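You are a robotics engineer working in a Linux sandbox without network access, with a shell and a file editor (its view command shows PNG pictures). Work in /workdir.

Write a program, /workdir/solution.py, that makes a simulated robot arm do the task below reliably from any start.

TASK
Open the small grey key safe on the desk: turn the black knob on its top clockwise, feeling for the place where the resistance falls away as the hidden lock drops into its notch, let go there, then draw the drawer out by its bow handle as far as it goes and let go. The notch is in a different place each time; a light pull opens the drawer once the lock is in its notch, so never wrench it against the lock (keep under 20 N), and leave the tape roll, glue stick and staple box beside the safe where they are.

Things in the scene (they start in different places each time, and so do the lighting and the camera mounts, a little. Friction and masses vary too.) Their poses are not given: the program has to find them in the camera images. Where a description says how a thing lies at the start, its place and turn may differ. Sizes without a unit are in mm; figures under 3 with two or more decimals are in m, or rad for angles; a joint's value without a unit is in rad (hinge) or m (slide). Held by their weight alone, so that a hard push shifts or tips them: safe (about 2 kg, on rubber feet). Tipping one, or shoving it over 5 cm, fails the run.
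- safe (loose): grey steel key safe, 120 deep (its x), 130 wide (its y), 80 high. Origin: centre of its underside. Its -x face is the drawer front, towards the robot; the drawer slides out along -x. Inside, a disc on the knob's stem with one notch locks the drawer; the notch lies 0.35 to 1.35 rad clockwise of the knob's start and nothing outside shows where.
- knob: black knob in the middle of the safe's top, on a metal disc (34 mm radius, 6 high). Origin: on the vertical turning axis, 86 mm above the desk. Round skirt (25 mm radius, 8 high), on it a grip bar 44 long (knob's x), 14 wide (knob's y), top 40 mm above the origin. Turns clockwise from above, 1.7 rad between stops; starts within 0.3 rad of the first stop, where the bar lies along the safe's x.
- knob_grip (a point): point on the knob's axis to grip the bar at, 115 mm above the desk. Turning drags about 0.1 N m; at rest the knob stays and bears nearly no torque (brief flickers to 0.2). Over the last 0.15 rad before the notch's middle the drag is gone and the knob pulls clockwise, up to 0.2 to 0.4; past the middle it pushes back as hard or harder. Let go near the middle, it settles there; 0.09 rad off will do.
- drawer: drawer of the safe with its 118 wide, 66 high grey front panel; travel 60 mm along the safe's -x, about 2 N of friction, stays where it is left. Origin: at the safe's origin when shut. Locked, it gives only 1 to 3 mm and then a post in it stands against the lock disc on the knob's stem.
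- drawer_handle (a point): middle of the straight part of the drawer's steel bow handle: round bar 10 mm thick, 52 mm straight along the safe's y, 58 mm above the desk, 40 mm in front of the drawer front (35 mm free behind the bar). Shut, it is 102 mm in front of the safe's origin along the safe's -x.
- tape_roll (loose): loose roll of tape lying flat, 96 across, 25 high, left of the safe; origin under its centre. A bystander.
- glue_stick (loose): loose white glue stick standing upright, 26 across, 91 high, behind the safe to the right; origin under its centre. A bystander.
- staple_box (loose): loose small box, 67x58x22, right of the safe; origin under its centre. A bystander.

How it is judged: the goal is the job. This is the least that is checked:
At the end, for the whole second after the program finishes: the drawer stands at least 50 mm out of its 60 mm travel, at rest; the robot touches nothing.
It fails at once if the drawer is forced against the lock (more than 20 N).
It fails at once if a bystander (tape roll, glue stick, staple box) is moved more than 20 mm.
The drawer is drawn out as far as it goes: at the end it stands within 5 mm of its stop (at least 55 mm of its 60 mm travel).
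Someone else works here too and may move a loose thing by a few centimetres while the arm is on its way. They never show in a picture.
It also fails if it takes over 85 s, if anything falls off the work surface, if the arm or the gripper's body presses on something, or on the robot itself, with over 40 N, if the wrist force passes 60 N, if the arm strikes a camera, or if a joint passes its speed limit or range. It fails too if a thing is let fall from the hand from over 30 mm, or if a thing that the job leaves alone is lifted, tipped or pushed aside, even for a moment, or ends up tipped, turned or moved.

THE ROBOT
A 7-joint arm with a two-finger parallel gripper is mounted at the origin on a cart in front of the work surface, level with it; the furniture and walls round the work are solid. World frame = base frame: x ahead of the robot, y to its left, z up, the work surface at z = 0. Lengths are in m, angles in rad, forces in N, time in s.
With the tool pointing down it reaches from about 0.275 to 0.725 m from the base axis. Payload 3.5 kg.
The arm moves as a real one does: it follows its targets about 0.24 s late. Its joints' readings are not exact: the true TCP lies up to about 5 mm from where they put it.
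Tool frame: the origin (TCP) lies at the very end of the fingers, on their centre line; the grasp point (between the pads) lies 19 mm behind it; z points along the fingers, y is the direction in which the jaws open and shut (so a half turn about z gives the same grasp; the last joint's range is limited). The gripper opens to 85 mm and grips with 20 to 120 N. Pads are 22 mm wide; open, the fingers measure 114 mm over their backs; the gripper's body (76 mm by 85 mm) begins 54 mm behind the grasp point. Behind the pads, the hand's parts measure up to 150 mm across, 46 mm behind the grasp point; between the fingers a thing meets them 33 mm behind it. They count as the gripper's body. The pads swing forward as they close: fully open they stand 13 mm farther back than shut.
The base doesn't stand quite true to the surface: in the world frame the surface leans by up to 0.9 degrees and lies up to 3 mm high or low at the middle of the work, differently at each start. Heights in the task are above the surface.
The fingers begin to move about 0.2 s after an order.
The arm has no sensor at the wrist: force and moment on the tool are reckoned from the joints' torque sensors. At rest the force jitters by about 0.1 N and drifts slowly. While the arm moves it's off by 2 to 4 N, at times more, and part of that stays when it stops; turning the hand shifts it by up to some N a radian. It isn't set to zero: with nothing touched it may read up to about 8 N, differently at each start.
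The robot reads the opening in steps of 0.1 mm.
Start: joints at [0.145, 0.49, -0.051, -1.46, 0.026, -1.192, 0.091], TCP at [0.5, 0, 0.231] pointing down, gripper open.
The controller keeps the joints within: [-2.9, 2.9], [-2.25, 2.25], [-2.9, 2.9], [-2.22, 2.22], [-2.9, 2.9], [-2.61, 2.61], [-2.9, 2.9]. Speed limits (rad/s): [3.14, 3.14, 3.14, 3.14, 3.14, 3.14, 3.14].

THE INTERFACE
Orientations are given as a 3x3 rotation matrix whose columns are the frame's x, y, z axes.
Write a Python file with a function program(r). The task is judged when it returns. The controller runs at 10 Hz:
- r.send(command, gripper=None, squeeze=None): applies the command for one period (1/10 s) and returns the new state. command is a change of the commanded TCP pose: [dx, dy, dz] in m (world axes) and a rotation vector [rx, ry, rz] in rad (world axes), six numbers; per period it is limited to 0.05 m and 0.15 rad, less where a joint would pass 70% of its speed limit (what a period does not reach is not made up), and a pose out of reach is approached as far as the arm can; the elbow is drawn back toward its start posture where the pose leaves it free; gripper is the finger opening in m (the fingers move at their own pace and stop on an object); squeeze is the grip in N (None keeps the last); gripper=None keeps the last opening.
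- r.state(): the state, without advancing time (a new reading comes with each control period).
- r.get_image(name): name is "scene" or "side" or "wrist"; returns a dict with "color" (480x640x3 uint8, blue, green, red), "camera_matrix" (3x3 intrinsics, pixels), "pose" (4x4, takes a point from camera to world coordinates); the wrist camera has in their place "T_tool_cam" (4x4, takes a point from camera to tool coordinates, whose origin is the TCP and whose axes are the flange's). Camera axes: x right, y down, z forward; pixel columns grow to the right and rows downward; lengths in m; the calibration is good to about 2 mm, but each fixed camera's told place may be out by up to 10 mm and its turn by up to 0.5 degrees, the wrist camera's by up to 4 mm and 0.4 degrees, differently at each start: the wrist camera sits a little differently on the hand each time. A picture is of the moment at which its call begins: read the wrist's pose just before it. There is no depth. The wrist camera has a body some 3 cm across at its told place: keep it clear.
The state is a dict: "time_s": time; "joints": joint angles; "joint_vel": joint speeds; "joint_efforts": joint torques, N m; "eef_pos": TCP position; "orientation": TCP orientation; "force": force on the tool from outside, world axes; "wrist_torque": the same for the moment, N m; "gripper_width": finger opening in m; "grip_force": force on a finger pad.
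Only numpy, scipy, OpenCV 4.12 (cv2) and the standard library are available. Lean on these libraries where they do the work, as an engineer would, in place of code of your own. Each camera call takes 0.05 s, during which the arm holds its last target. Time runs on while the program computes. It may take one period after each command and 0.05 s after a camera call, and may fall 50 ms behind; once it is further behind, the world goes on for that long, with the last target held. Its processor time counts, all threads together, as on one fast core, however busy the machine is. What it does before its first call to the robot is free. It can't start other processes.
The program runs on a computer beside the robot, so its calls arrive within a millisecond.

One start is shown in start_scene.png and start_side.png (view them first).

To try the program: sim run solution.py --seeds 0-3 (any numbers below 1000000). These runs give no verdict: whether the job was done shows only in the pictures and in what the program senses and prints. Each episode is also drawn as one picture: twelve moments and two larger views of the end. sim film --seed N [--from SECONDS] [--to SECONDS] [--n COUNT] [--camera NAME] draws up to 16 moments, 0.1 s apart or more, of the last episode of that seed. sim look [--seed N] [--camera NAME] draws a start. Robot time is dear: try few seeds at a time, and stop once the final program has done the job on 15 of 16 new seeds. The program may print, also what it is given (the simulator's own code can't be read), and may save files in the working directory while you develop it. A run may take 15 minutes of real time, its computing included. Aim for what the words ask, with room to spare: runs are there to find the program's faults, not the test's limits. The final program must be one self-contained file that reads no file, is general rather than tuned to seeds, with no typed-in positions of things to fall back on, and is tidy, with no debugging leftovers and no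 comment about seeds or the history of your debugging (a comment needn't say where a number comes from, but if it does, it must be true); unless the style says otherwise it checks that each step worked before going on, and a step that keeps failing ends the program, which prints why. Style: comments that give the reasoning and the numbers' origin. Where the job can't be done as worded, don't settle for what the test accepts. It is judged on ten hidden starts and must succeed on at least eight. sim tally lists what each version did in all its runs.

View /workdir/start_scene.png

View /workdir/start_side.png

```bash
cd /workdir; ls -la; sim --help; sim run --help; sim look --help; nproc; python3 -V
```

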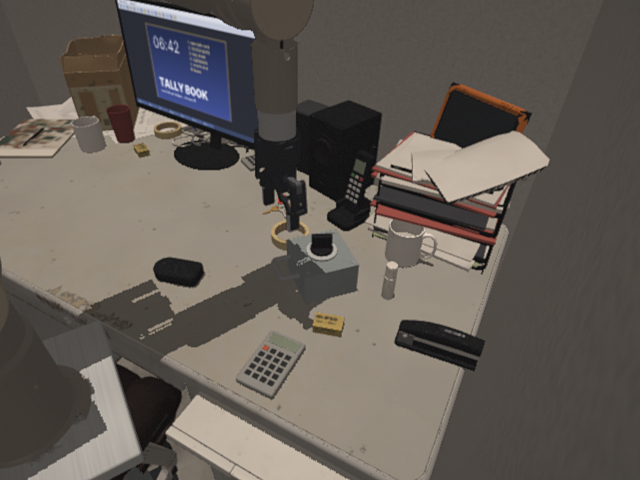

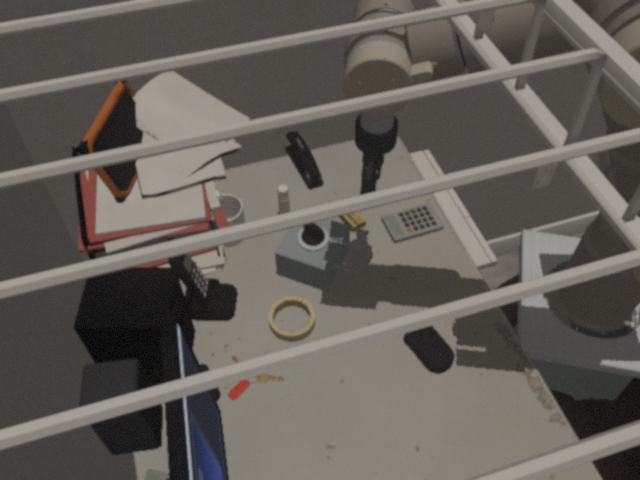

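```text
total 844
drwxr-xr-x  3 agent agent   4096 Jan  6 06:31 .
drwxr-xr-x 23 root  root    4096 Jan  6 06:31 ..
drwxr-xr-x  2 agent agent   4096 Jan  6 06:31 pics
-rw-r--r--  1 agent agent 383733 Jan  1  1970 start_scene.png
-rw-r--r--  1 agent agent 463225 Jan  1  1970 start_side.png
usage: sim [-h] {run,look,film,tally} ...

positional arguments:
  {run,look,film,tally}

options:
  -h, --help            show this help message and exit
usage: sim run [-h] [--seeds SEEDS] [--film] program

positional arguments:
  program

options:
  -h, --help     show this help message and exit
  --seeds SEEDS
  --film
usage: sim look [-h] [--seed SEED] [--camera CAMERA]

options:
  -h, --help       show this help message and exit
  --seed SEED
  --camera CAMERA
4
Python 3.13.15
```

```bash
cd /workdir; for s in 0 1 2 3; do sim look --seed $s --camera wrist; done; sim look --seed 1; ls pics
```

```text
picture: /workdir/pics/look_1.png
picture: /workdir/pics/look_2.png
picture: /workdir/pics/look_3.png
picture: /workdir/pics/look_4.png
picture: /workdir/pics/look_5.png
look_1.png
look_2.png
look_3.png
look_4.png
look_5.png
```

```bash
cd /workdir; python3 -c "
import cv2,numpy as np
im=[cv2.imread(f'pics/look_{i}.png') for i in range(1,6)]
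print([i.shape for i in im])
cv2.imwrite('m.png',np.vstack([np.hstack(im[:2]),np.hstack(im[2:4])]))"
```

View /workdir/m.png

View /workdir/pics/look_5.png

```text
[(480, 640, 3), (480, 640, 3), (480, 640, 3), (480, 640, 3), (480, 640, 3)]
```

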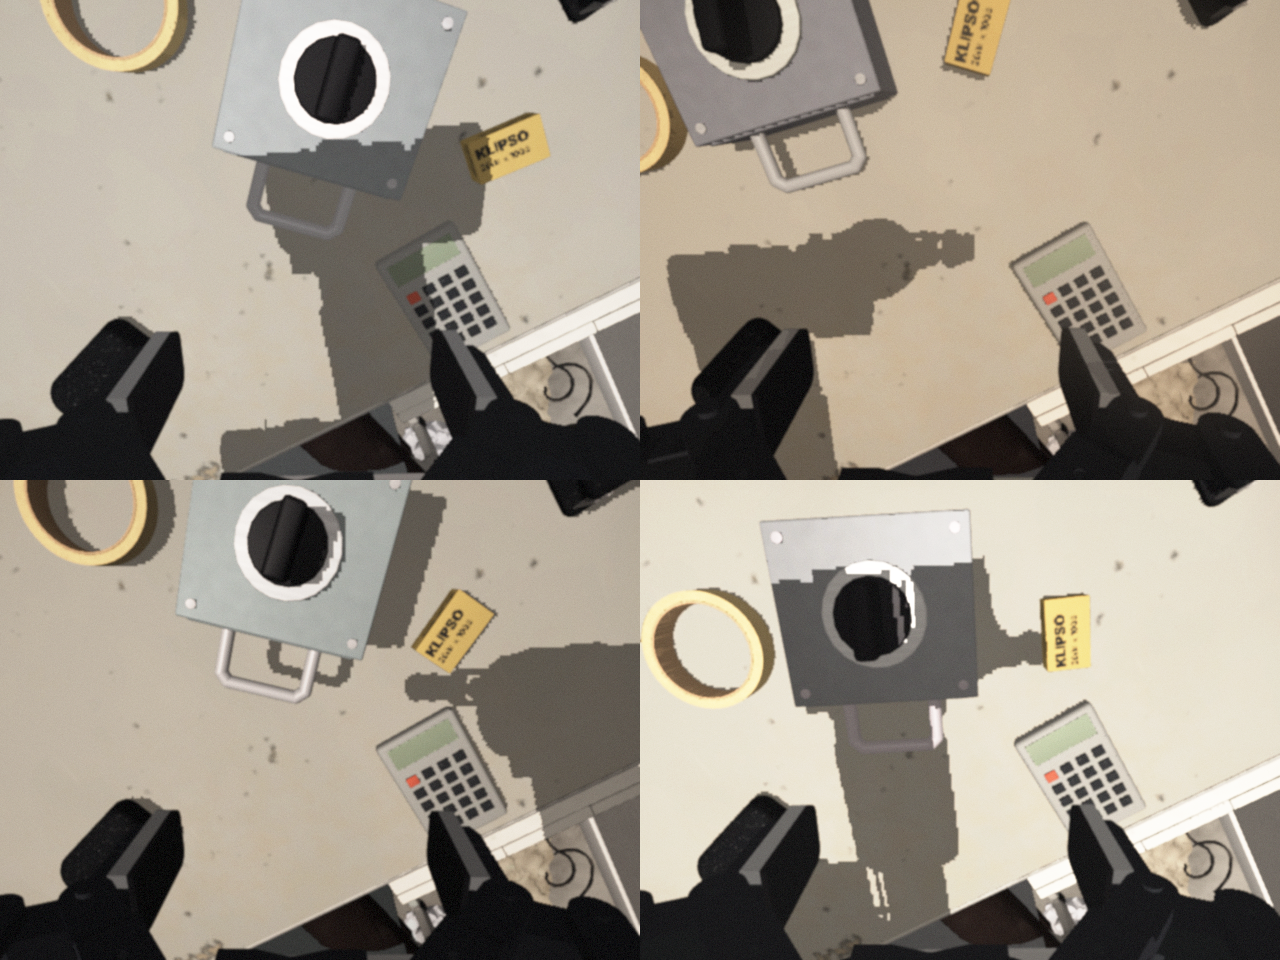

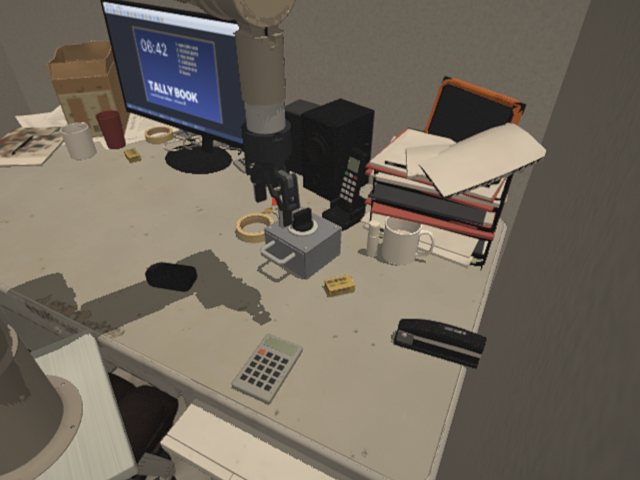

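```bash
cd /workdir; mkdir -p d; cat > probe.py <<'E'
import numpy as np, pickle, time
def program(r):
    np.set_printoptions(precision=4,suppress=True)
    s=r.state(); print(s)
    for n in ['wrist','scene','side']:
        im=r.get_image(n); print({k:v for k,v in im.items() if k!='color'})
    for i in range(12):
        s=r.send([0,0,0.02 if i<3 else 0,0,0,0]); print(s['time_s'],s['eef_pos'],s['force'],s['wrist_torque'],s['joint_efforts'])
E
sim run probe.py --seeds 0
```

```text
seed 0: ran (2.65 s)
  peaks (forces smoothed over 0.04 s; joint_speed as a share of its limit): {'wrist_N': 1.64, 'joint_speed': 0.15}
  printed:
    {'time_s': 0.0, 'joints': array([ 0.1455,  0.4977, -0.0488, -1.4666,  0.0267, -1.1923,  0.0912]), 'joint_vel': array([-0.0034,  0.0031, -0.001 , -0.0037,  0.0029,  0.0067,  0.0004]), 'joint_efforts': array([ -1.4072, -65.7237,  -9.0811,  22.4829,  -2.6128,  -0.8806,
            -0.0499]), 'eef_pos': array([0.4961, 0.0009, 0.2252]), 'orientation': array([[ 0.9999,  0.0013, -0.0145],
           [ 0.0013, -1.    ,  0.0001],
           [-0.0145, -0.0001, -0.9999]]), 'force': array([ 2.1981,  1.8874, -3.0122]), 'wrist_torque': array([ 0.1818, -0.3478, -0.0865]), 'grip_force': 0.0, 'gripper_width': 0.085377}
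    {'camera_matrix': array([[427.4293,   0.    , 323.1658],
           [  0.    , 427.4293, 242.8179],
           [  0.    ,   0.    ,   1.    ]]), 'T_tool_cam': array([[ 0.0008, -0.9507, -0.3101,  0.0794],
           [ 1.    ,  0.0008, -0.0001,  0.0069],
           [ 0.0003, -0.3101,  0.9507, -0.1422],
           [ 0.    ,  0.    ,  0.    ,  1.    ]])}
    {'camera_matrix': array([[437.0272,   0.    , 316.2418],
           [  0.    , 437.0272, 242.0008],
           [  0.    ,   0.    ,   1.    ]]), 'pose': array([[ 0.8395, -0.3588,  0.408 ,  0.2018],
           [-0.5423, -0.5065,  0.6704, -0.596 ],
           [-0.0339, -0.784 , -0.6198,  0.6688],
           [ 0.    ,  0.    ,  0.    ,  1.    ]])}
    {'camera_matrix': array([[631.5631,   0.    , 311.5584],
           [  0.    , 631.5631, 236.7221],
           [  0.    ,   0.    ,   1.    ]]), 'pose': array([[-0.9765, -0.165 ,  0.1383,  0.3981],
           [-0.2152,  0.7681, -0.6031,  0.8222],
           [-0.0067, -0.6187, -0.7856,  1.1337],
           [ 0.    ,  0.    ,  0.    ,  1.    ]])}
    0.25 [0.4961 0.0008 0.2253] [ 2.1889  1.0413 -3.0055] [ 0.0905 -0.3303 -0.0742] [ -3.0774 -84.206   -8.0755  31.7173  -2.9933  -3.8506  -0.0151]
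    0.35 [0.495  0.0009 0.2301] [ 0.5688  0.7163 -4.7367] [-0.0727 -0.1075 -0.0349] [  -6.3692 -102.2895   -2.389    40.3154   -5.5086   -3.4621    0.2391]
    0.45 [0.4975 0.0004 0.2467] [ 1.226   0.7724 -4.4048] [-0.0639 -0.1104 -0.0264] [ -6.309  -76.9289  -1.5443  31.1761  -4.45    -2.9232   0.2093]
    0.55 [0.4985 0.0007 0.2644] [ 1.0207  1.6398 -4.0524] [ 0.1126 -0.1262 -0.0203] [ -6.0177 -70.2689  -3.7689  26.5753  -4.8882  -0.8361   0.2273]
    0.65 [0.4996 0.0007 0.2785] [ 2.6204  1.9922 -1.949 ] [ 0.1811 -0.3784 -0.0873] [ -6.1971 -62.3862  -3.4564  19.9222  -4.6695  -0.9297   0.1349]
    0.75 [0.4994 0.0004 0.2848] [ 2.4075  3.1477 -4.2476] [ 0.3095 -0.3106 -0.0658] [ -6.5124 -69.8668  -4.0423  25.5735  -5.2971  -1.6015   0.1991]
    0.85 [0.4991 0.0003 0.2875] [ 2.3321  3.1242 -3.3624] [ 0.3847 -0.3606 -0.0741] [ -6.6376 -72.746   -3.8671  27.3902  -5.3424  -2.0207   0.1628]
    0.95 [0.4994 0.0001 0.2891] [ 2.4269  2.2371 -3.4698] [ 0.2573 -0.3574 -0.0736] [ -6.3563 -73.4707  -3.3649  27.7521  -5.1204  -2.1288   0.2113]
    1.05 [0.4995 0.0001 0.2901] [ 2.9234  2.6849 -3.9397] [ 0.3082 -0.4492 -0.1043] [ -6.6067 -73.652   -3.5911  27.9288  -5.2399  -2.4008   0.1526]
    1.15 [0.4997 0.0001 0.2906] [ 3.0863  2.6087 -4.0447] [ 0.2562 -0.443  -0.1012] [ -6.4941 -73.8716  -3.4227  28.1925  -5.2255  -2.4746   0.1279]
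    1.25 [0.4998 0.0001 0.2909] [ 3.2381  2.4336 -3.869 ] [ 0.2498 -0.5005 -0.1193] [ -6.4163 -73.9479  -3.3446  28.0868  -5.0938  -2.5687   0.135 ]
    1.35 [0.4999 0.     0.291 ] [ 3.2372  2.1005 -3.3145] [ 0.2374 -0.46   -0.0996] [ -6.383  -73.8454  -3.2467  28.0924  -5.0953  -2.4865   0.1339]
seed 0 drawn, picture: /workdir/pics/film_1_0.png
1 run
```

```bash
cd /workdir; for s in $(seq 4 19); do sim look --seed $s --camera wrist >/dev/null; done; python3 -c "
import cv2,numpy as np
im=[cv2.resize(cv2.imread(f'pics/look_{i}.png'),(400,300),interpolation=cv2.INTER_AREA) for i in range(6,22)]
cv2.imwrite('m.png',np.vstack([np.hstack(im[i:i+4]) for i in range(0,16,4)]))"
```

View /workdir/m.png

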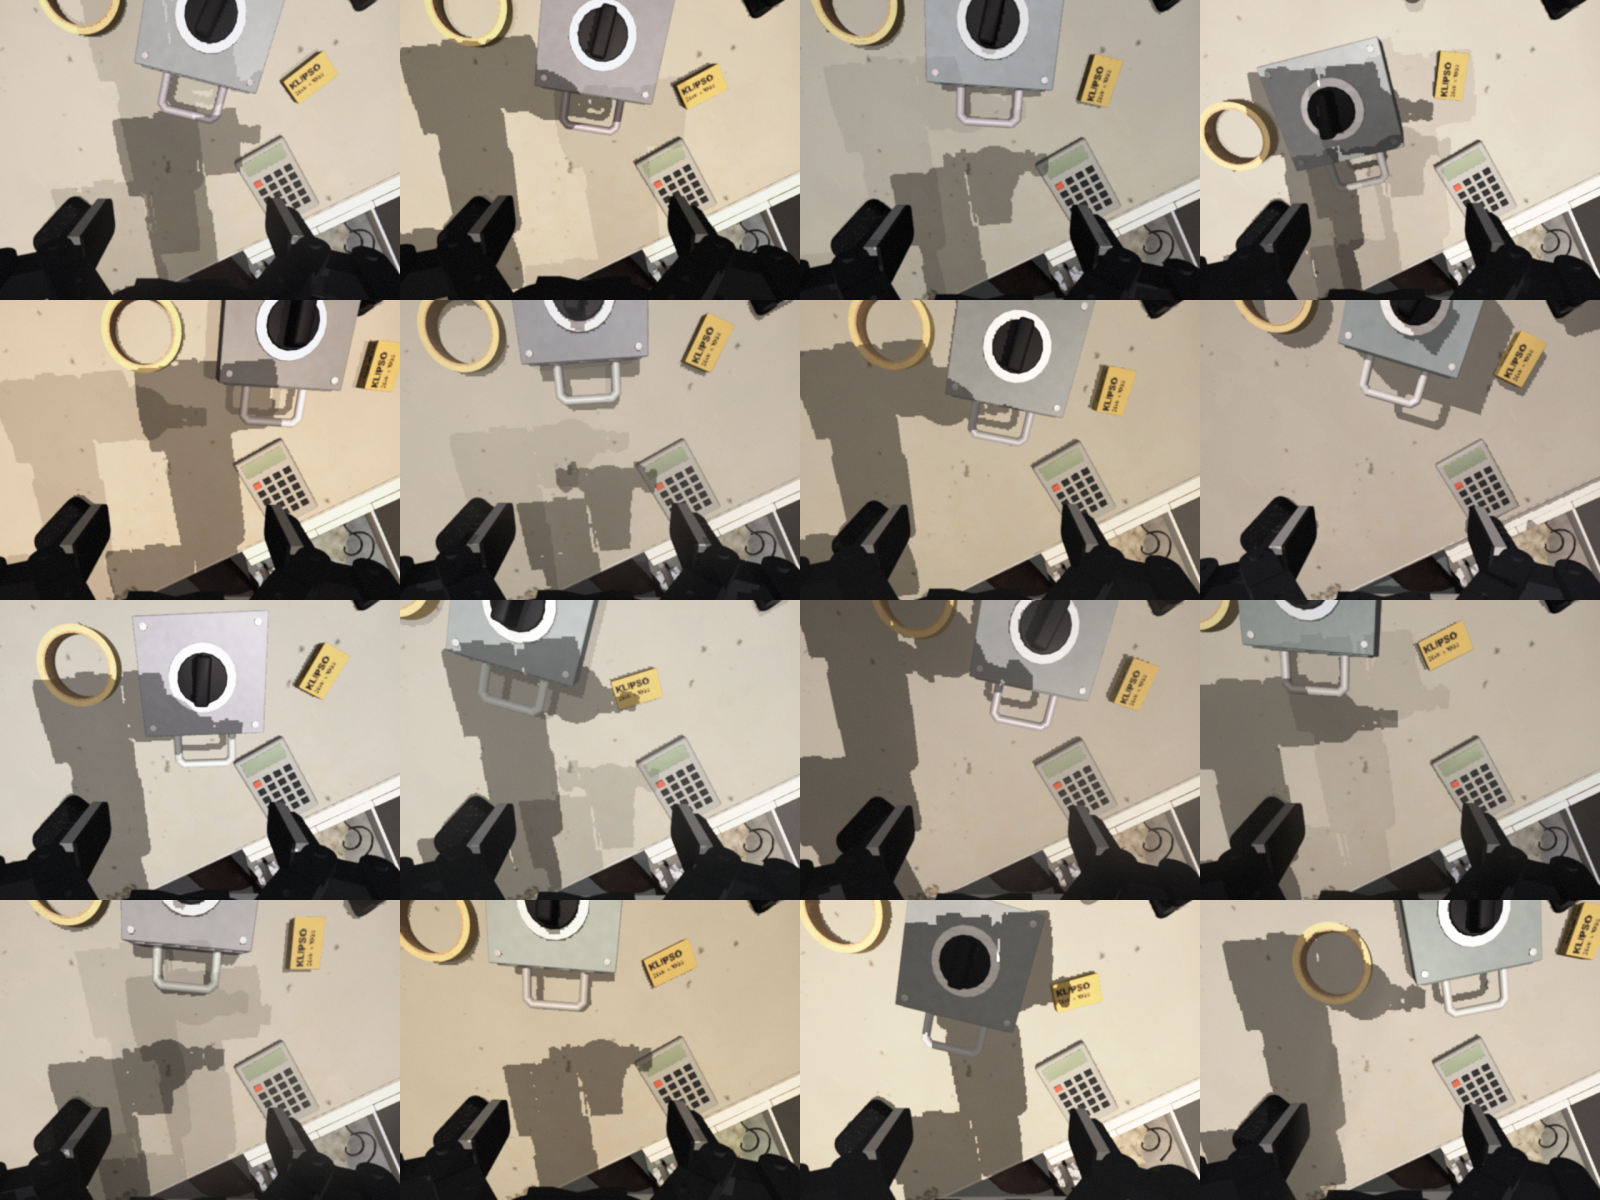

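```bash
cd /workdir; cat > probe.py <<'E'
import numpy as np, pickle, cv2, os, glob
from scipy.spatial.transform import Rotation as Rot
def down(yaw): return Rot.from_euler('z',yaw).as_matrix()@np.diag([1.,-1,-1])
def find_knob(img,K,T):
    res=0.002; x0,y0=0.35,-0.25; n=250
    A=np.array([[res,0,x0],[0,res,y0],[0,0,0.09],[0,0,1]])
    H=K@(np.linalg.inv(T)@A)[:3]
    g=np.log(cv2.GaussianBlur(cv2.cvtColor(img,cv2.COLOR_BGR2GRAY),(0,0),1).astype(np.float32)+10)
    top=cv2.warpPerspective(g,H,(n,n),flags=cv2.INTER_LINEAR|cv2.WARP_INVERSE_MAP)
    yy,xx=np.mgrid[-20:21,-20:21]*res; rr=np.hypot(xx,yy); sec=((np.arctan2(yy,xx)+np.pi)/(2*np.pi)*12).astype(int)%12
    f=lambda m: cv2.filter2D(top,-1,(m/m.sum()).astype(np.float32))
    c=np.sort([f((rr>.027)&(rr<.033)&(sec==k))-f((rr>.010)&(rr<.023)&(sec==k)) for k in range(12)],0)[2:7].mean(0)
    j,i=np.unravel_index(c.argmax(),c.shape)
    return np.array([x0+i*res,y0+j*res]),c.max()
def program(r):
    np.set_printoptions(precision=4,suppress=True)
    st=dict(p=np.array([.5,0,.231]),yaw=0.); out=[]
    def go(p,yaw,T):
        p0,y0=st['p'].copy(),st['yaw']; n=int(T*10)
        for k in range(1,n+1):
            u=k/n;u=u*u*(3-2*u); q=p0+(np.array(p)-p0)*u; y=y0+(yaw-y0)*u
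            r.send([*(q-st['p']),0,0,y-st['yaw']]); st['p']=q; st['yaw']=y
        for k in range(8):
            s=r.send([0]*6)
        print(s['time_s'],s['eef_pos']-st['p'],Rot.from_matrix(s['orientation']@down(yaw).T).as_rotvec(),s['force'],s['wrist_torque'],s['joints'])
    def snap():
        s=r.state(); im=r.get_image('wrist'); T=np.eye(4);T[:3,:3]=s['orientation'];T[:3,3]=s['eef_pos']
        out.append((im['color'],im['camera_matrix'],T,im['T_tool_cam']))
        k=find_knob(im['color'],im['camera_matrix'],T@im['T_tool_cam']); print(k); return k[0]
    go([.57,0,.29],0,1.2); k=snap()
    for yaw in (0,-1.5):
        go([*k,.20],yaw,1.8); snap()
    go([*k,.165],0,1.8); snap()
    pickle.dump(out,open(f'd/p{len(glob.glob("d/p*"))}_{int(k[0]*1000)}_{int(k[1]*1000)}.pk','wb'))
E
sim run probe.py --seeds 0,1,7,13; ls d
```

```text
seed 0: ran (11.52 s, 0.22 s of it while the program computed)
  peaks (forces smoothed over 0.04 s; joint_speed as a share of its limit): {'wrist_N': 0.81, 'joint_speed': 0.38}
  printed:
    2.0 [0. 0. 0.] [-0.      0.0004  0.0001] [ 2.6879  3.0296 -3.9088] [ 0.3551 -0.4008 -0.087 ] [ 0.0596  0.5841  0.0733 -1.1006 -0.0406 -1.4586  0.1253]
    (array([0.682, 0.248]), np.float32(2.0476422))
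    4.7 [-0.     -0.0002  0.0002] [-0.0003  0.0003 -0.0002] [ 0.98    2.674  -4.7665] [ 0.2201 -0.0935 -0.0118] [ 0.28    1.0379  0.6407 -0.4358 -0.5497 -1.7411  0.5391]
    (array([0.766, 0.186]), np.float32(0.83449936))
    7.4083 [ 0.     -0.0001  0.0003] [-0.     -0.0001 -0.    ] [ 3.0846 -0.1909 -4.1463] [ 0.0583 -0.3457  0.0357] [ 0.2609  1.0224  0.6737 -0.4757 -0.5695 -1.7294  2.0545]
    (array([0.756, 0.168]), np.float32(0.33960396))
    10.1083 [0.0002 0.0002 0.0003] [ 0.0004 -0.0005  0.0001] [ 0.9314  0.5706 -2.3717] [-0.0223 -0.1486 -0.0339] [ 0.2031  0.995   0.6948 -0.6727 -0.567  -1.5946  0.6135]
    (array([0.766, 0.186]), np.float32(0.82863826))
seed 1: ran (11.52 s, 0.23 s of it while the program computed)
  peaks (forces smoothed over 0.04 s; joint_speed as a share of its limit): {'wrist_N': 0.73, 'joint_speed': 0.38}
  printed:
    2.0 [ 0.  0. -0.] [0.     0.0005 0.    ] [ 0.1086 -2.7001  1.3455] [-0.1042 -0.1    -0.2054] [ 0.0596  0.5842  0.0733 -1.1006 -0.0406 -1.4586  0.1254]
    (array([0.682, 0.248]), np.float32(2.0682585))
    4.7167 [-0.     -0.0002  0.0002] [-0.0001  0.0004 -0.0003] [-1.472  -2.1596 -3.0588] [ 0.0314  0.2781 -0.2174] [ 0.2799  1.0379  0.6407 -0.4357 -0.5496 -1.7411  0.5391]
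    (array([0.624, 0.124]), np.float32(1.0343877))
    7.4167 [ 0.     -0.0001  0.0003] [ 0.     -0.0001 -0.    ] [-2.0566 -1.4745 -0.3151] [-0.0167  0.0469 -0.1067] [ 0.261   1.0223  0.6737 -0.4757 -0.5695 -1.7294  2.0546]
    (array([0.754, 0.2  ]), np.float32(0.433295))
    10.125 [0.0002 0.0002 0.0003] [ 0.0004 -0.0005  0.0001] [-0.6306 -2.2306  0.5265] [-0.0603 -0.0016 -0.1857] [ 0.203   0.9949  0.6948 -0.6727 -0.567  -1.5946  0.6134]
    (array([0.624, 0.124]), np.float32(0.7439678))
seed 7: ran (11.52 s, 0.22 s of it while the program computed)
  peaks (forces smoothed over 0.04 s; joint_speed as a share of its limit): {'wrist_N': 0.71, 'joint_speed': 0.38}
  printed:
    2.0 [ 0.0001  0.     -0.    ] [0.     0.0004 0.0001] [-0.6142 -2.0557  0.175 ] [-0.2189  0.0685 -0.0552] [ 0.0596  0.5842  0.0733 -1.1005 -0.0406 -1.4586  0.1253]
    (array([0.682, 0.248]), np.float32(2.09165))
    4.7083 [-0.     -0.0002  0.0002] [-0.0002  0.0003 -0.0003] [ 1.4265 -1.5539  0.3941] [-0.1393 -0.1734 -0.115 ] [ 0.28    1.0379  0.6406 -0.4357 -0.5496 -1.7411  0.5391]
    (array([0.766, 0.186]), np.float32(0.8903119))
    7.4083 [-0.      0.      0.0003] [ 0.0001 -0.      0.0001] [ 1.6723 -4.011   1.6665] [-0.5172 -0.2505 -0.0968] [ 0.261   1.0224  0.6737 -0.4758 -0.5694 -1.7294  2.0546]
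    (array([0.696, 0.248]), np.float32(0.5061966))
    10.1167 [0.0002 0.0003 0.0003] [ 0.0004 -0.0006  0.0001] [-0.473  -1.7762  1.642 ] [-0.1305 -0.035  -0.0707] [ 0.2031  0.995   0.6948 -0.6726 -0.567  -1.5946  0.6135]
    (array([0.766, 0.188]), np.float32(0.8967644))
seed 13: ran (11.52 s, 0.22 s of it while the program computed)
  peaks (forces smoothed over 0.04 s; joint_speed as a share of its limit): {'wrist_N': 0.83, 'joint_speed': 0.42}
  printed:
    2.0 [ 0.  0. -0.] [-0.      0.0005  0.    ] [-0.432   6.6218  0.8617] [ 0.0211  0.1104 -0.9879] [ 0.0596  0.5842  0.0733 -1.1006 -0.0406 -1.4587  0.1253]
    (array([0.69 , 0.248]), np.float32(1.7480806))
    4.7 [-0.     -0.     -0.0001] [-0.      0.0005 -0.0005] [-0.6966  6.0757  1.8937] [ 0.0194  0.2935 -0.9069] [ 0.2003  1.0268  0.88   -0.4905 -0.7381 -1.7724  0.5805]
    (array([0.626, 0.068]), np.float32(1.0897435))
    7.4 [ 0.     -0.0001  0.0003] [-0.     -0.0001  0.    ] [0.7969 6.0312 1.2225] [ 0.188   0.0193 -0.1802] [ 0.1867  1.0185  0.8978 -0.517  -0.7459 -1.7658  2.0916]
    (array([0.75 , 0.196]), np.float32(0.4343067))
    10.1167 [0.0003 0.0004 0.0003] [ 0.0008 -0.0008  0.0001] [0.4067 4.9683 2.5666] [ 0.0204  0.3732 -0.7118] [ 0.1675  1.0131  0.8163 -0.6521 -0.6681 -1.6377  0.6265]
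    (array([0.768, 0.186]), np.float32(0.76511896))
seed 0 drawn, picture: /workdir/pics/film_5_0.png
seed 1 drawn, picture: /workdir/pics/film_5_1.png
seed 7 drawn, picture: /workdir/pics/film_5_7.png
seed 13 drawn, picture: /workdir/pics/film_5_13.png
4 run
p0_681_248.pk
p1_690_248.pk
p2_681_248.pk
p3_681_248.pk
```

```bash
cd /workdir; python3 - <<'E'
s=open('probe.py').read()
s=s.replace("    j,i=np.unr","    ok=cv2.warpPerspective(np.ones_like(g),H,(n,n),flags=cv2.INTER_NEAREST|cv2.WARP_INVERSE_MAP)\n    c[cv2.erode(ok,(rr<.036).astype(np.uint8))<1]=0\n    j,i=np.unr")
open('probe.py','w').write(s)
import probe,pickle,glob,cv2,numpy as np
ims=[]
for f in sorted(glob.glob('d/p*')):
    im,K,T,C=pickle.load(open(f,'rb'))[0]; print(probe.find_knob(im,K,T@C)); ims.append(im)
cv2.imwrite('m.png',np.vstack([np.hstack(ims[:2]),np.hstack(ims[2:4])]))
E
```

View /workdir/m.png

```text
(array([0.622, 0.126]), np.float32(1.5936242))
(array([0.628, 0.07 ]), np.float32(1.4213741))
(array([ 0.586, -0.012]), np.float32(1.7159369))
(array([0.532, 0.068]), np.float32(1.6537211))
```

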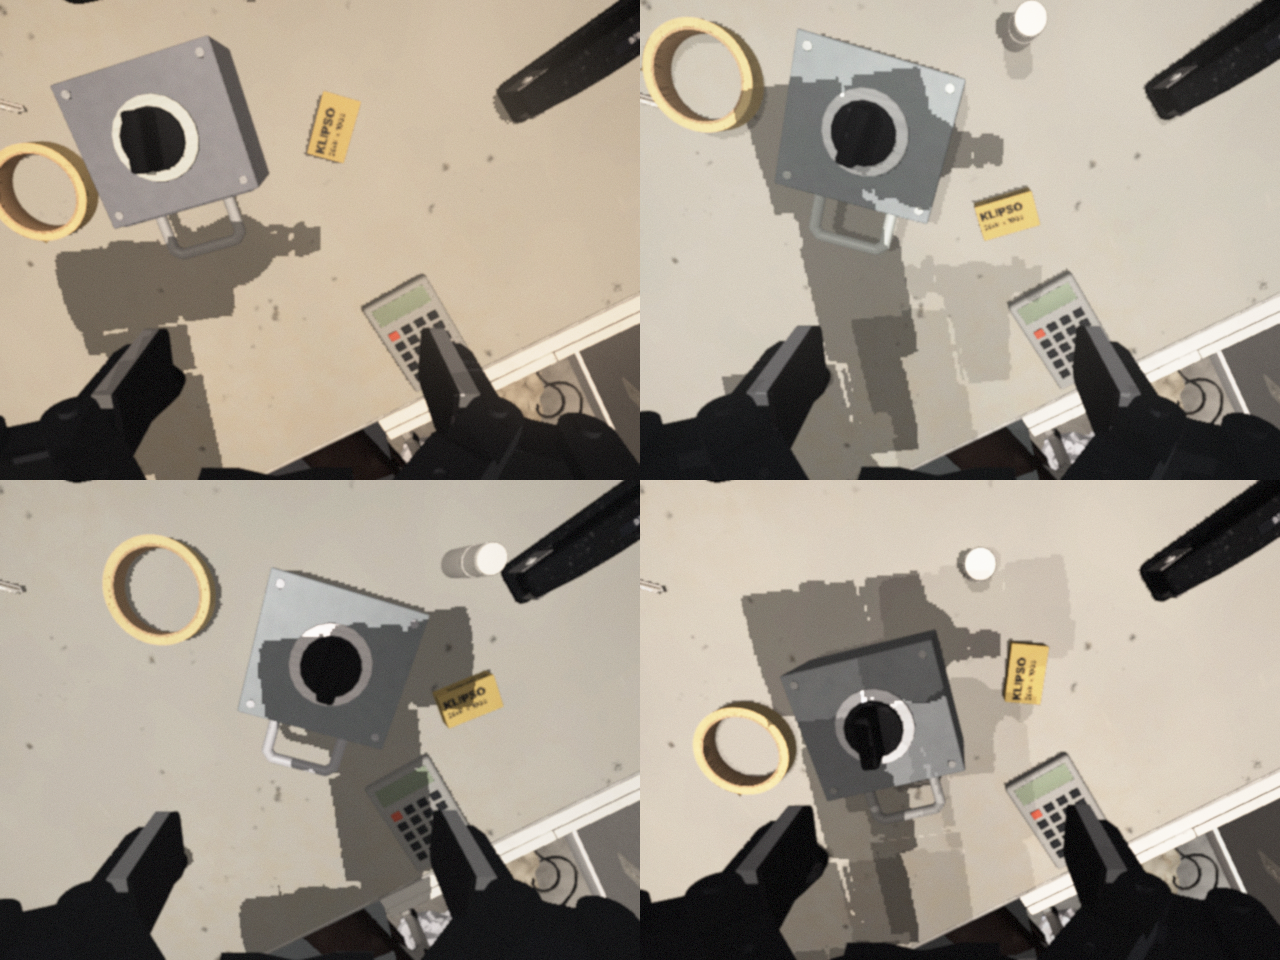

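```bash
cd /workdir; python3 - <<'E'
import probe,pickle,glob,cv2,numpy as np
ims=[]
for f in sorted(glob.glob('d/p*')):
  im,K,T,C=pickle.load(open(f,'rb'))[0]; k,_=probe.find_knob(im,K,T@C)
  for z in (.08,):
    res=.0004;A=np.array([[0,-res,k[0]+.11],[-res,0,k[1]+.12],[0,0,z],[0,0,1]])
    H=K@(np.linalg.inv(T@C)@A)[:3]
    ims.append(cv2.warpPerspective(im,H,(600,600),flags=cv2.INTER_CUBIC|cv2.WARP_INVERSE_MAP))
cv2.imwrite('m.png',np.vstack([np.hstack(ims[:2]),np.hstack(ims[2:4])]))
E
```

View /workdir/m.png

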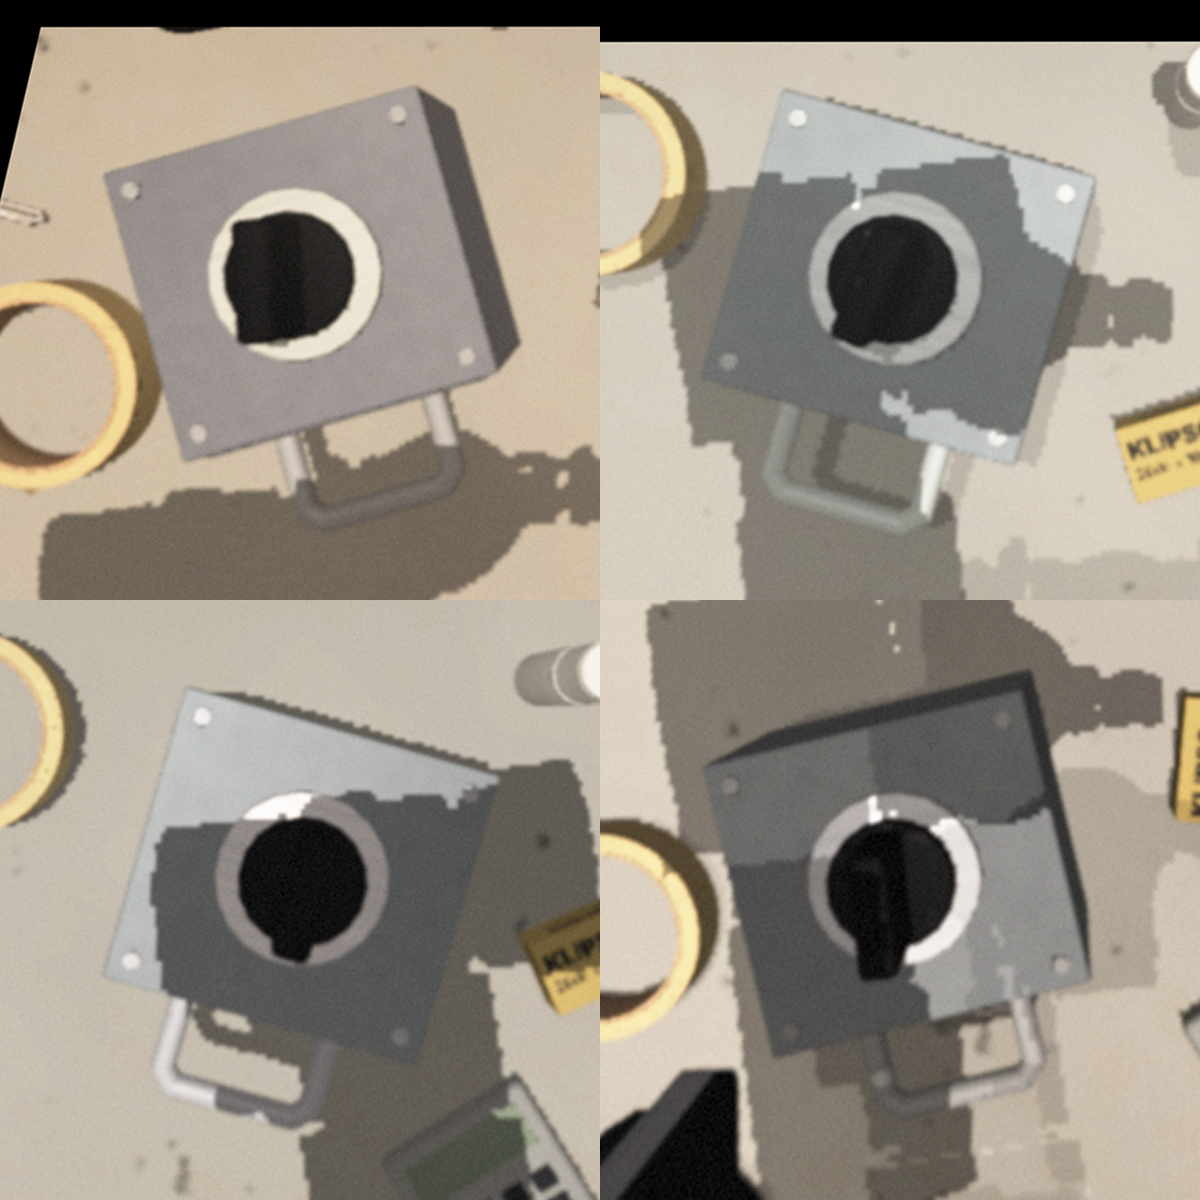

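```bash
cd /workdir; cat > vis.py <<'E'
"""Open the key safe: find it, feel for the lock's notch with the knob, draw the drawer out."""
import cv2
import numpy as np
from scipy.optimize import least_squares
from scipy.spatial.transform import Rotation

cv2.setNumThreads(1)  # all threads' processor time is charged, so more would gain nothing

# The safe, in its own frame, from the task's description.
HALF_DEPTH, HALF_WIDTH, TOP_Z = 0.060, 0.065, 0.080
DISC_RADIUS, DISC_Z = 0.034, 0.086
SKIRT_RADIUS, SKIRT_Z = 0.025, 0.094
BAR_WIDTH, BAR_TOP_Z = 0.014, 0.126
HANDLE_X, HANDLE_Z, HANDLE_RADIUS, HANDLE_HALF_LENGTH = -0.102, 0.058, 0.005, 0.026
TRAVEL = 0.060
# The four screw heads on the top, measured in rectified wrist pictures.
SCREW_X, SCREW_Y, SCREW_RADIUS = 0.050, 0.055, 0.0035


class StepFailed(Exception):
    """A step cannot be done; the text says why."""


def rot_z(angle):
    return Rotation.from_rotvec([0.0, 0.0, angle]).as_matrix()


def to_world(safe, points):
    """Points of the safe's frame in the world; a safe pose is (x, y, z, yaw)."""
    return np.asarray(points) @ rot_z(safe[3]).T + safe[:3]


# ---------------------------------------------------------------- seeing

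class View:
    """A wrist picture and the pose it was taken from."""

    def __init__(self, color, camera_matrix, camera_pose):
        # In log brightness an edge is as strong in the arm's shadow as in full light.
        # Adding 10 keeps the pixel noise of black things from looking like edges.
        self.log = np.log(cv2.GaussianBlur(color.astype(np.float32), (0, 0), 0.7) + 10.0)
        self.projection = camera_matrix @ np.linalg.inv(camera_pose)[:3]
        self.position = camera_pose[:3, 3]

    def project(self, points):
        pixels = points @ self.projection[:, :3].T + self.projection[:, 3]
        return pixels[..., :2] / pixels[..., 2:]

    def sample(self, points):
        """Log colour at an (n, m, 3) array of world points; NaN outside the picture."""
        return cv2.remap(self.log, self.project(points).astype(np.float32), None, cv2.INTER_LINEAR,
                         borderMode=cv2.BORDER_CONSTANT, borderValue=(np.nan,) * 3)

    def edge_strength(self, points, normals, offsets):
        """Change of log colour over 1 mm along each normal, at each offset from each point."""
        line = points[:, None] + offsets[:, None] * normals[:, None]
        half_step = 0.0005 * normals[:, None]
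        change = self.sample(line + half_step) - self.sample(line - half_step)
        return np.nan_to_num(np.sqrt(np.mean(change ** 2, axis=2)))


def circle_edge(x, y, z, radius, count):
    angles = np.linspace(0, 2 * np.pi, count, endpoint=False)
    normals = np.c_[np.cos(angles), np.sin(angles), np.zeros(count)]
    return np.array([x, y, z]) + radius * normals, normals


def straight_edge(start, end, normal, count):
    return np.linspace(start, end, count), np.tile(np.array(normal, float), (count, 1))


def join_edges(edges):
    return tuple(np.vstack(part) for part in zip(*edges))


def top_edges():
    """Points on the outline and screws of the safe's top, with their outward normals."""
    edges = []
    dx, dy = HALF_DEPTH - 0.004, HALF_WIDTH - 0.004  # stay off the corners
    for s in (-1, 1):
        edges.append(straight_edge([s * HALF_DEPTH, -dy, TOP_Z], [s * HALF_DEPTH, dy, TOP_Z], [s, 0, 0], 30))
        edges.append(straight_edge([-dx, s * HALF_WIDTH, TOP_Z], [dx, s * HALF_WIDTH, TOP_Z], [0, s, 0], 30))
        edges += [circle_edge(s * SCREW_X, t * SCREW_Y, TOP_Z + 0.001, SCREW_RADIUS, 8) for t in (-1, 1)]
    return join_edges(edges)


TOP_EDGES = top_edges()
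ALL_EDGES = join_edges([TOP_EDGES, circle_edge(0, 0, DISC_Z, DISC_RADIUS, 48)])


def find_knob(view):
    """The place that looks most like a black skirt in a bright ring, and its log contrast."""
    cell, z = 0.002, (DISC_Z + SKIRT_Z) / 2
    # A top-down map of all that the arm can reach in front of it.
    x, y = np.meshgrid(np.arange(0.30, 0.80, cell), np.arange(-0.30, 0.30, cell))
    grey = view.sample(np.dstack([x, y, np.full_like(x, z)])).mean(axis=2)
    seen = np.isfinite(grey)
    grey = np.nan_to_num(grey)
    v, u = np.mgrid[-18:19, -18:19] * cell
    radius = np.hypot(u, v)
    sector = ((np.arctan2(v, u) + np.pi) / (2 * np.pi) * 12).astype(int) % 12
    contrasts = []
    for k in range(12):
        ring = (sector == k) & (radius > SKIRT_RADIUS + cell) & (radius < DISC_RADIUS - cell / 2)
        skirt = (sector == k) & (radius > 0.010) & (radius < SKIRT_RADIUS - cell)
        contrasts.append(cv2.filter2D(grey, -1, (ring / ring.sum() - skirt / skirt.sum()).astype(np.float32)))
    # Judge by the weaker sectors, so that the end of some long black thing does not count;
    # but skip the weakest two, where the grip bar may hide the ring.
    score = np.sort(contrasts, axis=0)[2:7].mean(axis=0)
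    score[cv2.erode(seen.astype(np.uint8), (radius < DISC_RADIUS + cell).astype(np.uint8)) == 0] = 0
    best = np.unravel_index(score.argmax(), score.shape)
    return np.array([x[best], y[best]]), float(score[best])


def find_yaw(view, centre):
    """The turn at which the top's outline meets most edges. The top is nearly square, so only
    the quarter turn in which the drawer faces the robot is searched."""
    points, normals = TOP_EDGES
    offsets = np.linspace(-0.003, 0.003, 9)
    yaws = np.arange(-0.78, 0.78, 0.02)
    scores = []
    for yaw in yaws:
        strength = view.edge_strength(to_world([*centre, 0, yaw], points), normals @ rot_z(yaw).T, offsets)
        scores.append(np.minimum(strength.max(axis=1), 0.1).sum())  # a hard shadow counts no more than a faint edge
    return yaws[np.argmax(scores)]


def fit_safe(view, safe):
    """Fit the model's edges to the picture's. Returns the pose and the share of points that fit."""
    points, normals = ALL_EDGES
    for reach in (0.006, 0.004, 0.0025, 0.0015, 0.0015):
        offsets = np.linspace(-reach, reach, 41)
        world, directions = to_world(safe, points), normals @ rot_z(safe[3]).T
        strength = view.edge_strength(world, directions, offsets)
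        # Of several edges prefer the near one: shadows' borders are often the stronger.
        peak = (np.sqrt(strength) * np.exp(-0.5 * (offsets / reach) ** 2)).argmax(axis=1)
        found = (strength[np.arange(len(peak)), peak] > 0.03) & (peak > 0) & (peak < len(offsets) - 1)
        if found.sum() < 30:
            return safe, 0.0
        hits = (world + offsets[peak, None] * directions)[found]
        rays = hits - view.position

        def misfit(pose):
            """Distance across the edge from each model point to its ray, at the point's height."""
            model = to_world(pose, points[found])
            seen = view.position + rays * ((model[:, 2] - view.position[2]) / rays[:, 2])[:, None]
            return 1000 * np.sum((seen - model) * directions[found], axis=1)

        fit = least_squares(misfit, safe, loss="cauchy", f_scale=1000 * reach / 4,
                            x_scale=[1, 1, 3, 15], max_nfev=8)
        safe = fit.x
    return safe, float(np.sum(np.abs(fit.fun) < 0.8) / len(points))
E
cat > t.py <<'E'
from vis import *
import pickle,glob,time
np.set_printoptions(precision=4,suppress=True)
def draw(im,v,s):
    im=cv2.resize(im,None,fx=2,fy=2,interpolation=cv2.INTER_CUBIC)
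    for p in v.project(to_world(s,ALL_EDGES[0])): cv2.circle(im,tuple(np.round((p*2+.5)*8).astype(int)),10,(0,0,255),-1,cv2.LINE_AA,3)
    c=v.project(to_world(s,[[0,0,.08]]))[0]*2
    return cv2.getRectSubPix(im,(520,520),tuple(c))
if __name__=='__main__':
  o=[]
  for f in sorted(glob.glob('d/p*')):
    for im,K,T,C in pickle.load(open(f,'rb')):
        t=time.time();v=View(im,K,T@C);k,sc=find_knob(v);y=find_yaw(v,k);s,q=fit_safe(v,np.array([*k,0,y]))
        print(f,k,round(sc,2),round(y,2),s,round(q,2),round(time.time()-t,3))
        if q>.45:o.append(draw(im,v,s))
  o+= [o[0]*0]*6
  cv2.imwrite('m.png',np.vstack([np.hstack(o[:3]),np.hstack(o[3:6])]))
E
python3 t.py
```

View /workdir/m.png

```text
d/p0_681_248.pk [0.622 0.126] 1.59 0.28 [0.6227 0.1252 0.0023 0.2762] 0.99 0.216
d/p0_681_248.pk [0.624 0.124] 1.04 0.28 [ 0.6219  0.1245 -0.0023  0.2748] 0.9 0.18
d/p0_681_248.pk [0.798 0.26 ] 0.55 -0.78 [ 0.7998  0.2586 -0.0005 -0.8093] 0.5 0.203
d/p0_681_248.pk [0.624 0.124] 0.75 0.28 [ 0.622   0.1245 -0.0019  0.2748] 0.86 0.19
d/p1_690_248.pk [0.628 0.07 ] 1.43 -0.26 [ 0.6272  0.0707  0.0014 -0.2735] 0.97 0.18
d/p1_690_248.pk [0.626 0.068] 1.09 -0.3 [ 0.625   0.0697  0.0001 -0.283 ] 0.69 0.182
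d/p1_690_248.pk [0.75  0.196] 0.43 -0.54 [ 0.7505  0.1959  0.0009 -0.5397] 0.23 0.179
d/p1_690_248.pk [0.77  0.186] 0.75 -0.54 [ 0.7703  0.19    0.003  -0.4862] 0.22 0.186
d/p2_681_248.pk [ 0.586 -0.012] 1.71 -0.28 [ 0.5857 -0.0127  0.0005 -0.2791] 0.85 0.173
d/p2_681_248.pk [0.766 0.186] 0.82 -0.34 [ 0.7668  0.1862 -0.0012 -0.3612] 0.18 0.187
d/p2_681_248.pk [0.798 0.262] 0.5 -0.76 [ 0.7987  0.2617  0.0003 -0.7754] 0.48 0.19
d/p2_681_248.pk [0.798 0.288] 0.84 0.68 [0.7952 0.288  0.003  0.6663] 0.24 0.184
d/p3_681_248.pk [0.532 0.068] 1.67 0.26 [0.533  0.0688 0.002  0.2394] 0.97 0.203
d/p3_681_248.pk [0.768 0.186] 0.88 -0.52 [ 0.7683  0.1842 -0.0087 -0.4774] 0.22 0.193
d/p3_681_248.pk [0.798 0.262] 0.72 -0.52 [ 0.7965  0.2604  0.0012 -0.5203] 0.55 0.197
d/p3_681_248.pk [0.768 0.188] 0.87 0.38 [ 0.7692  0.1884 -0.0122  0.348 ] 0.23 0.198
```

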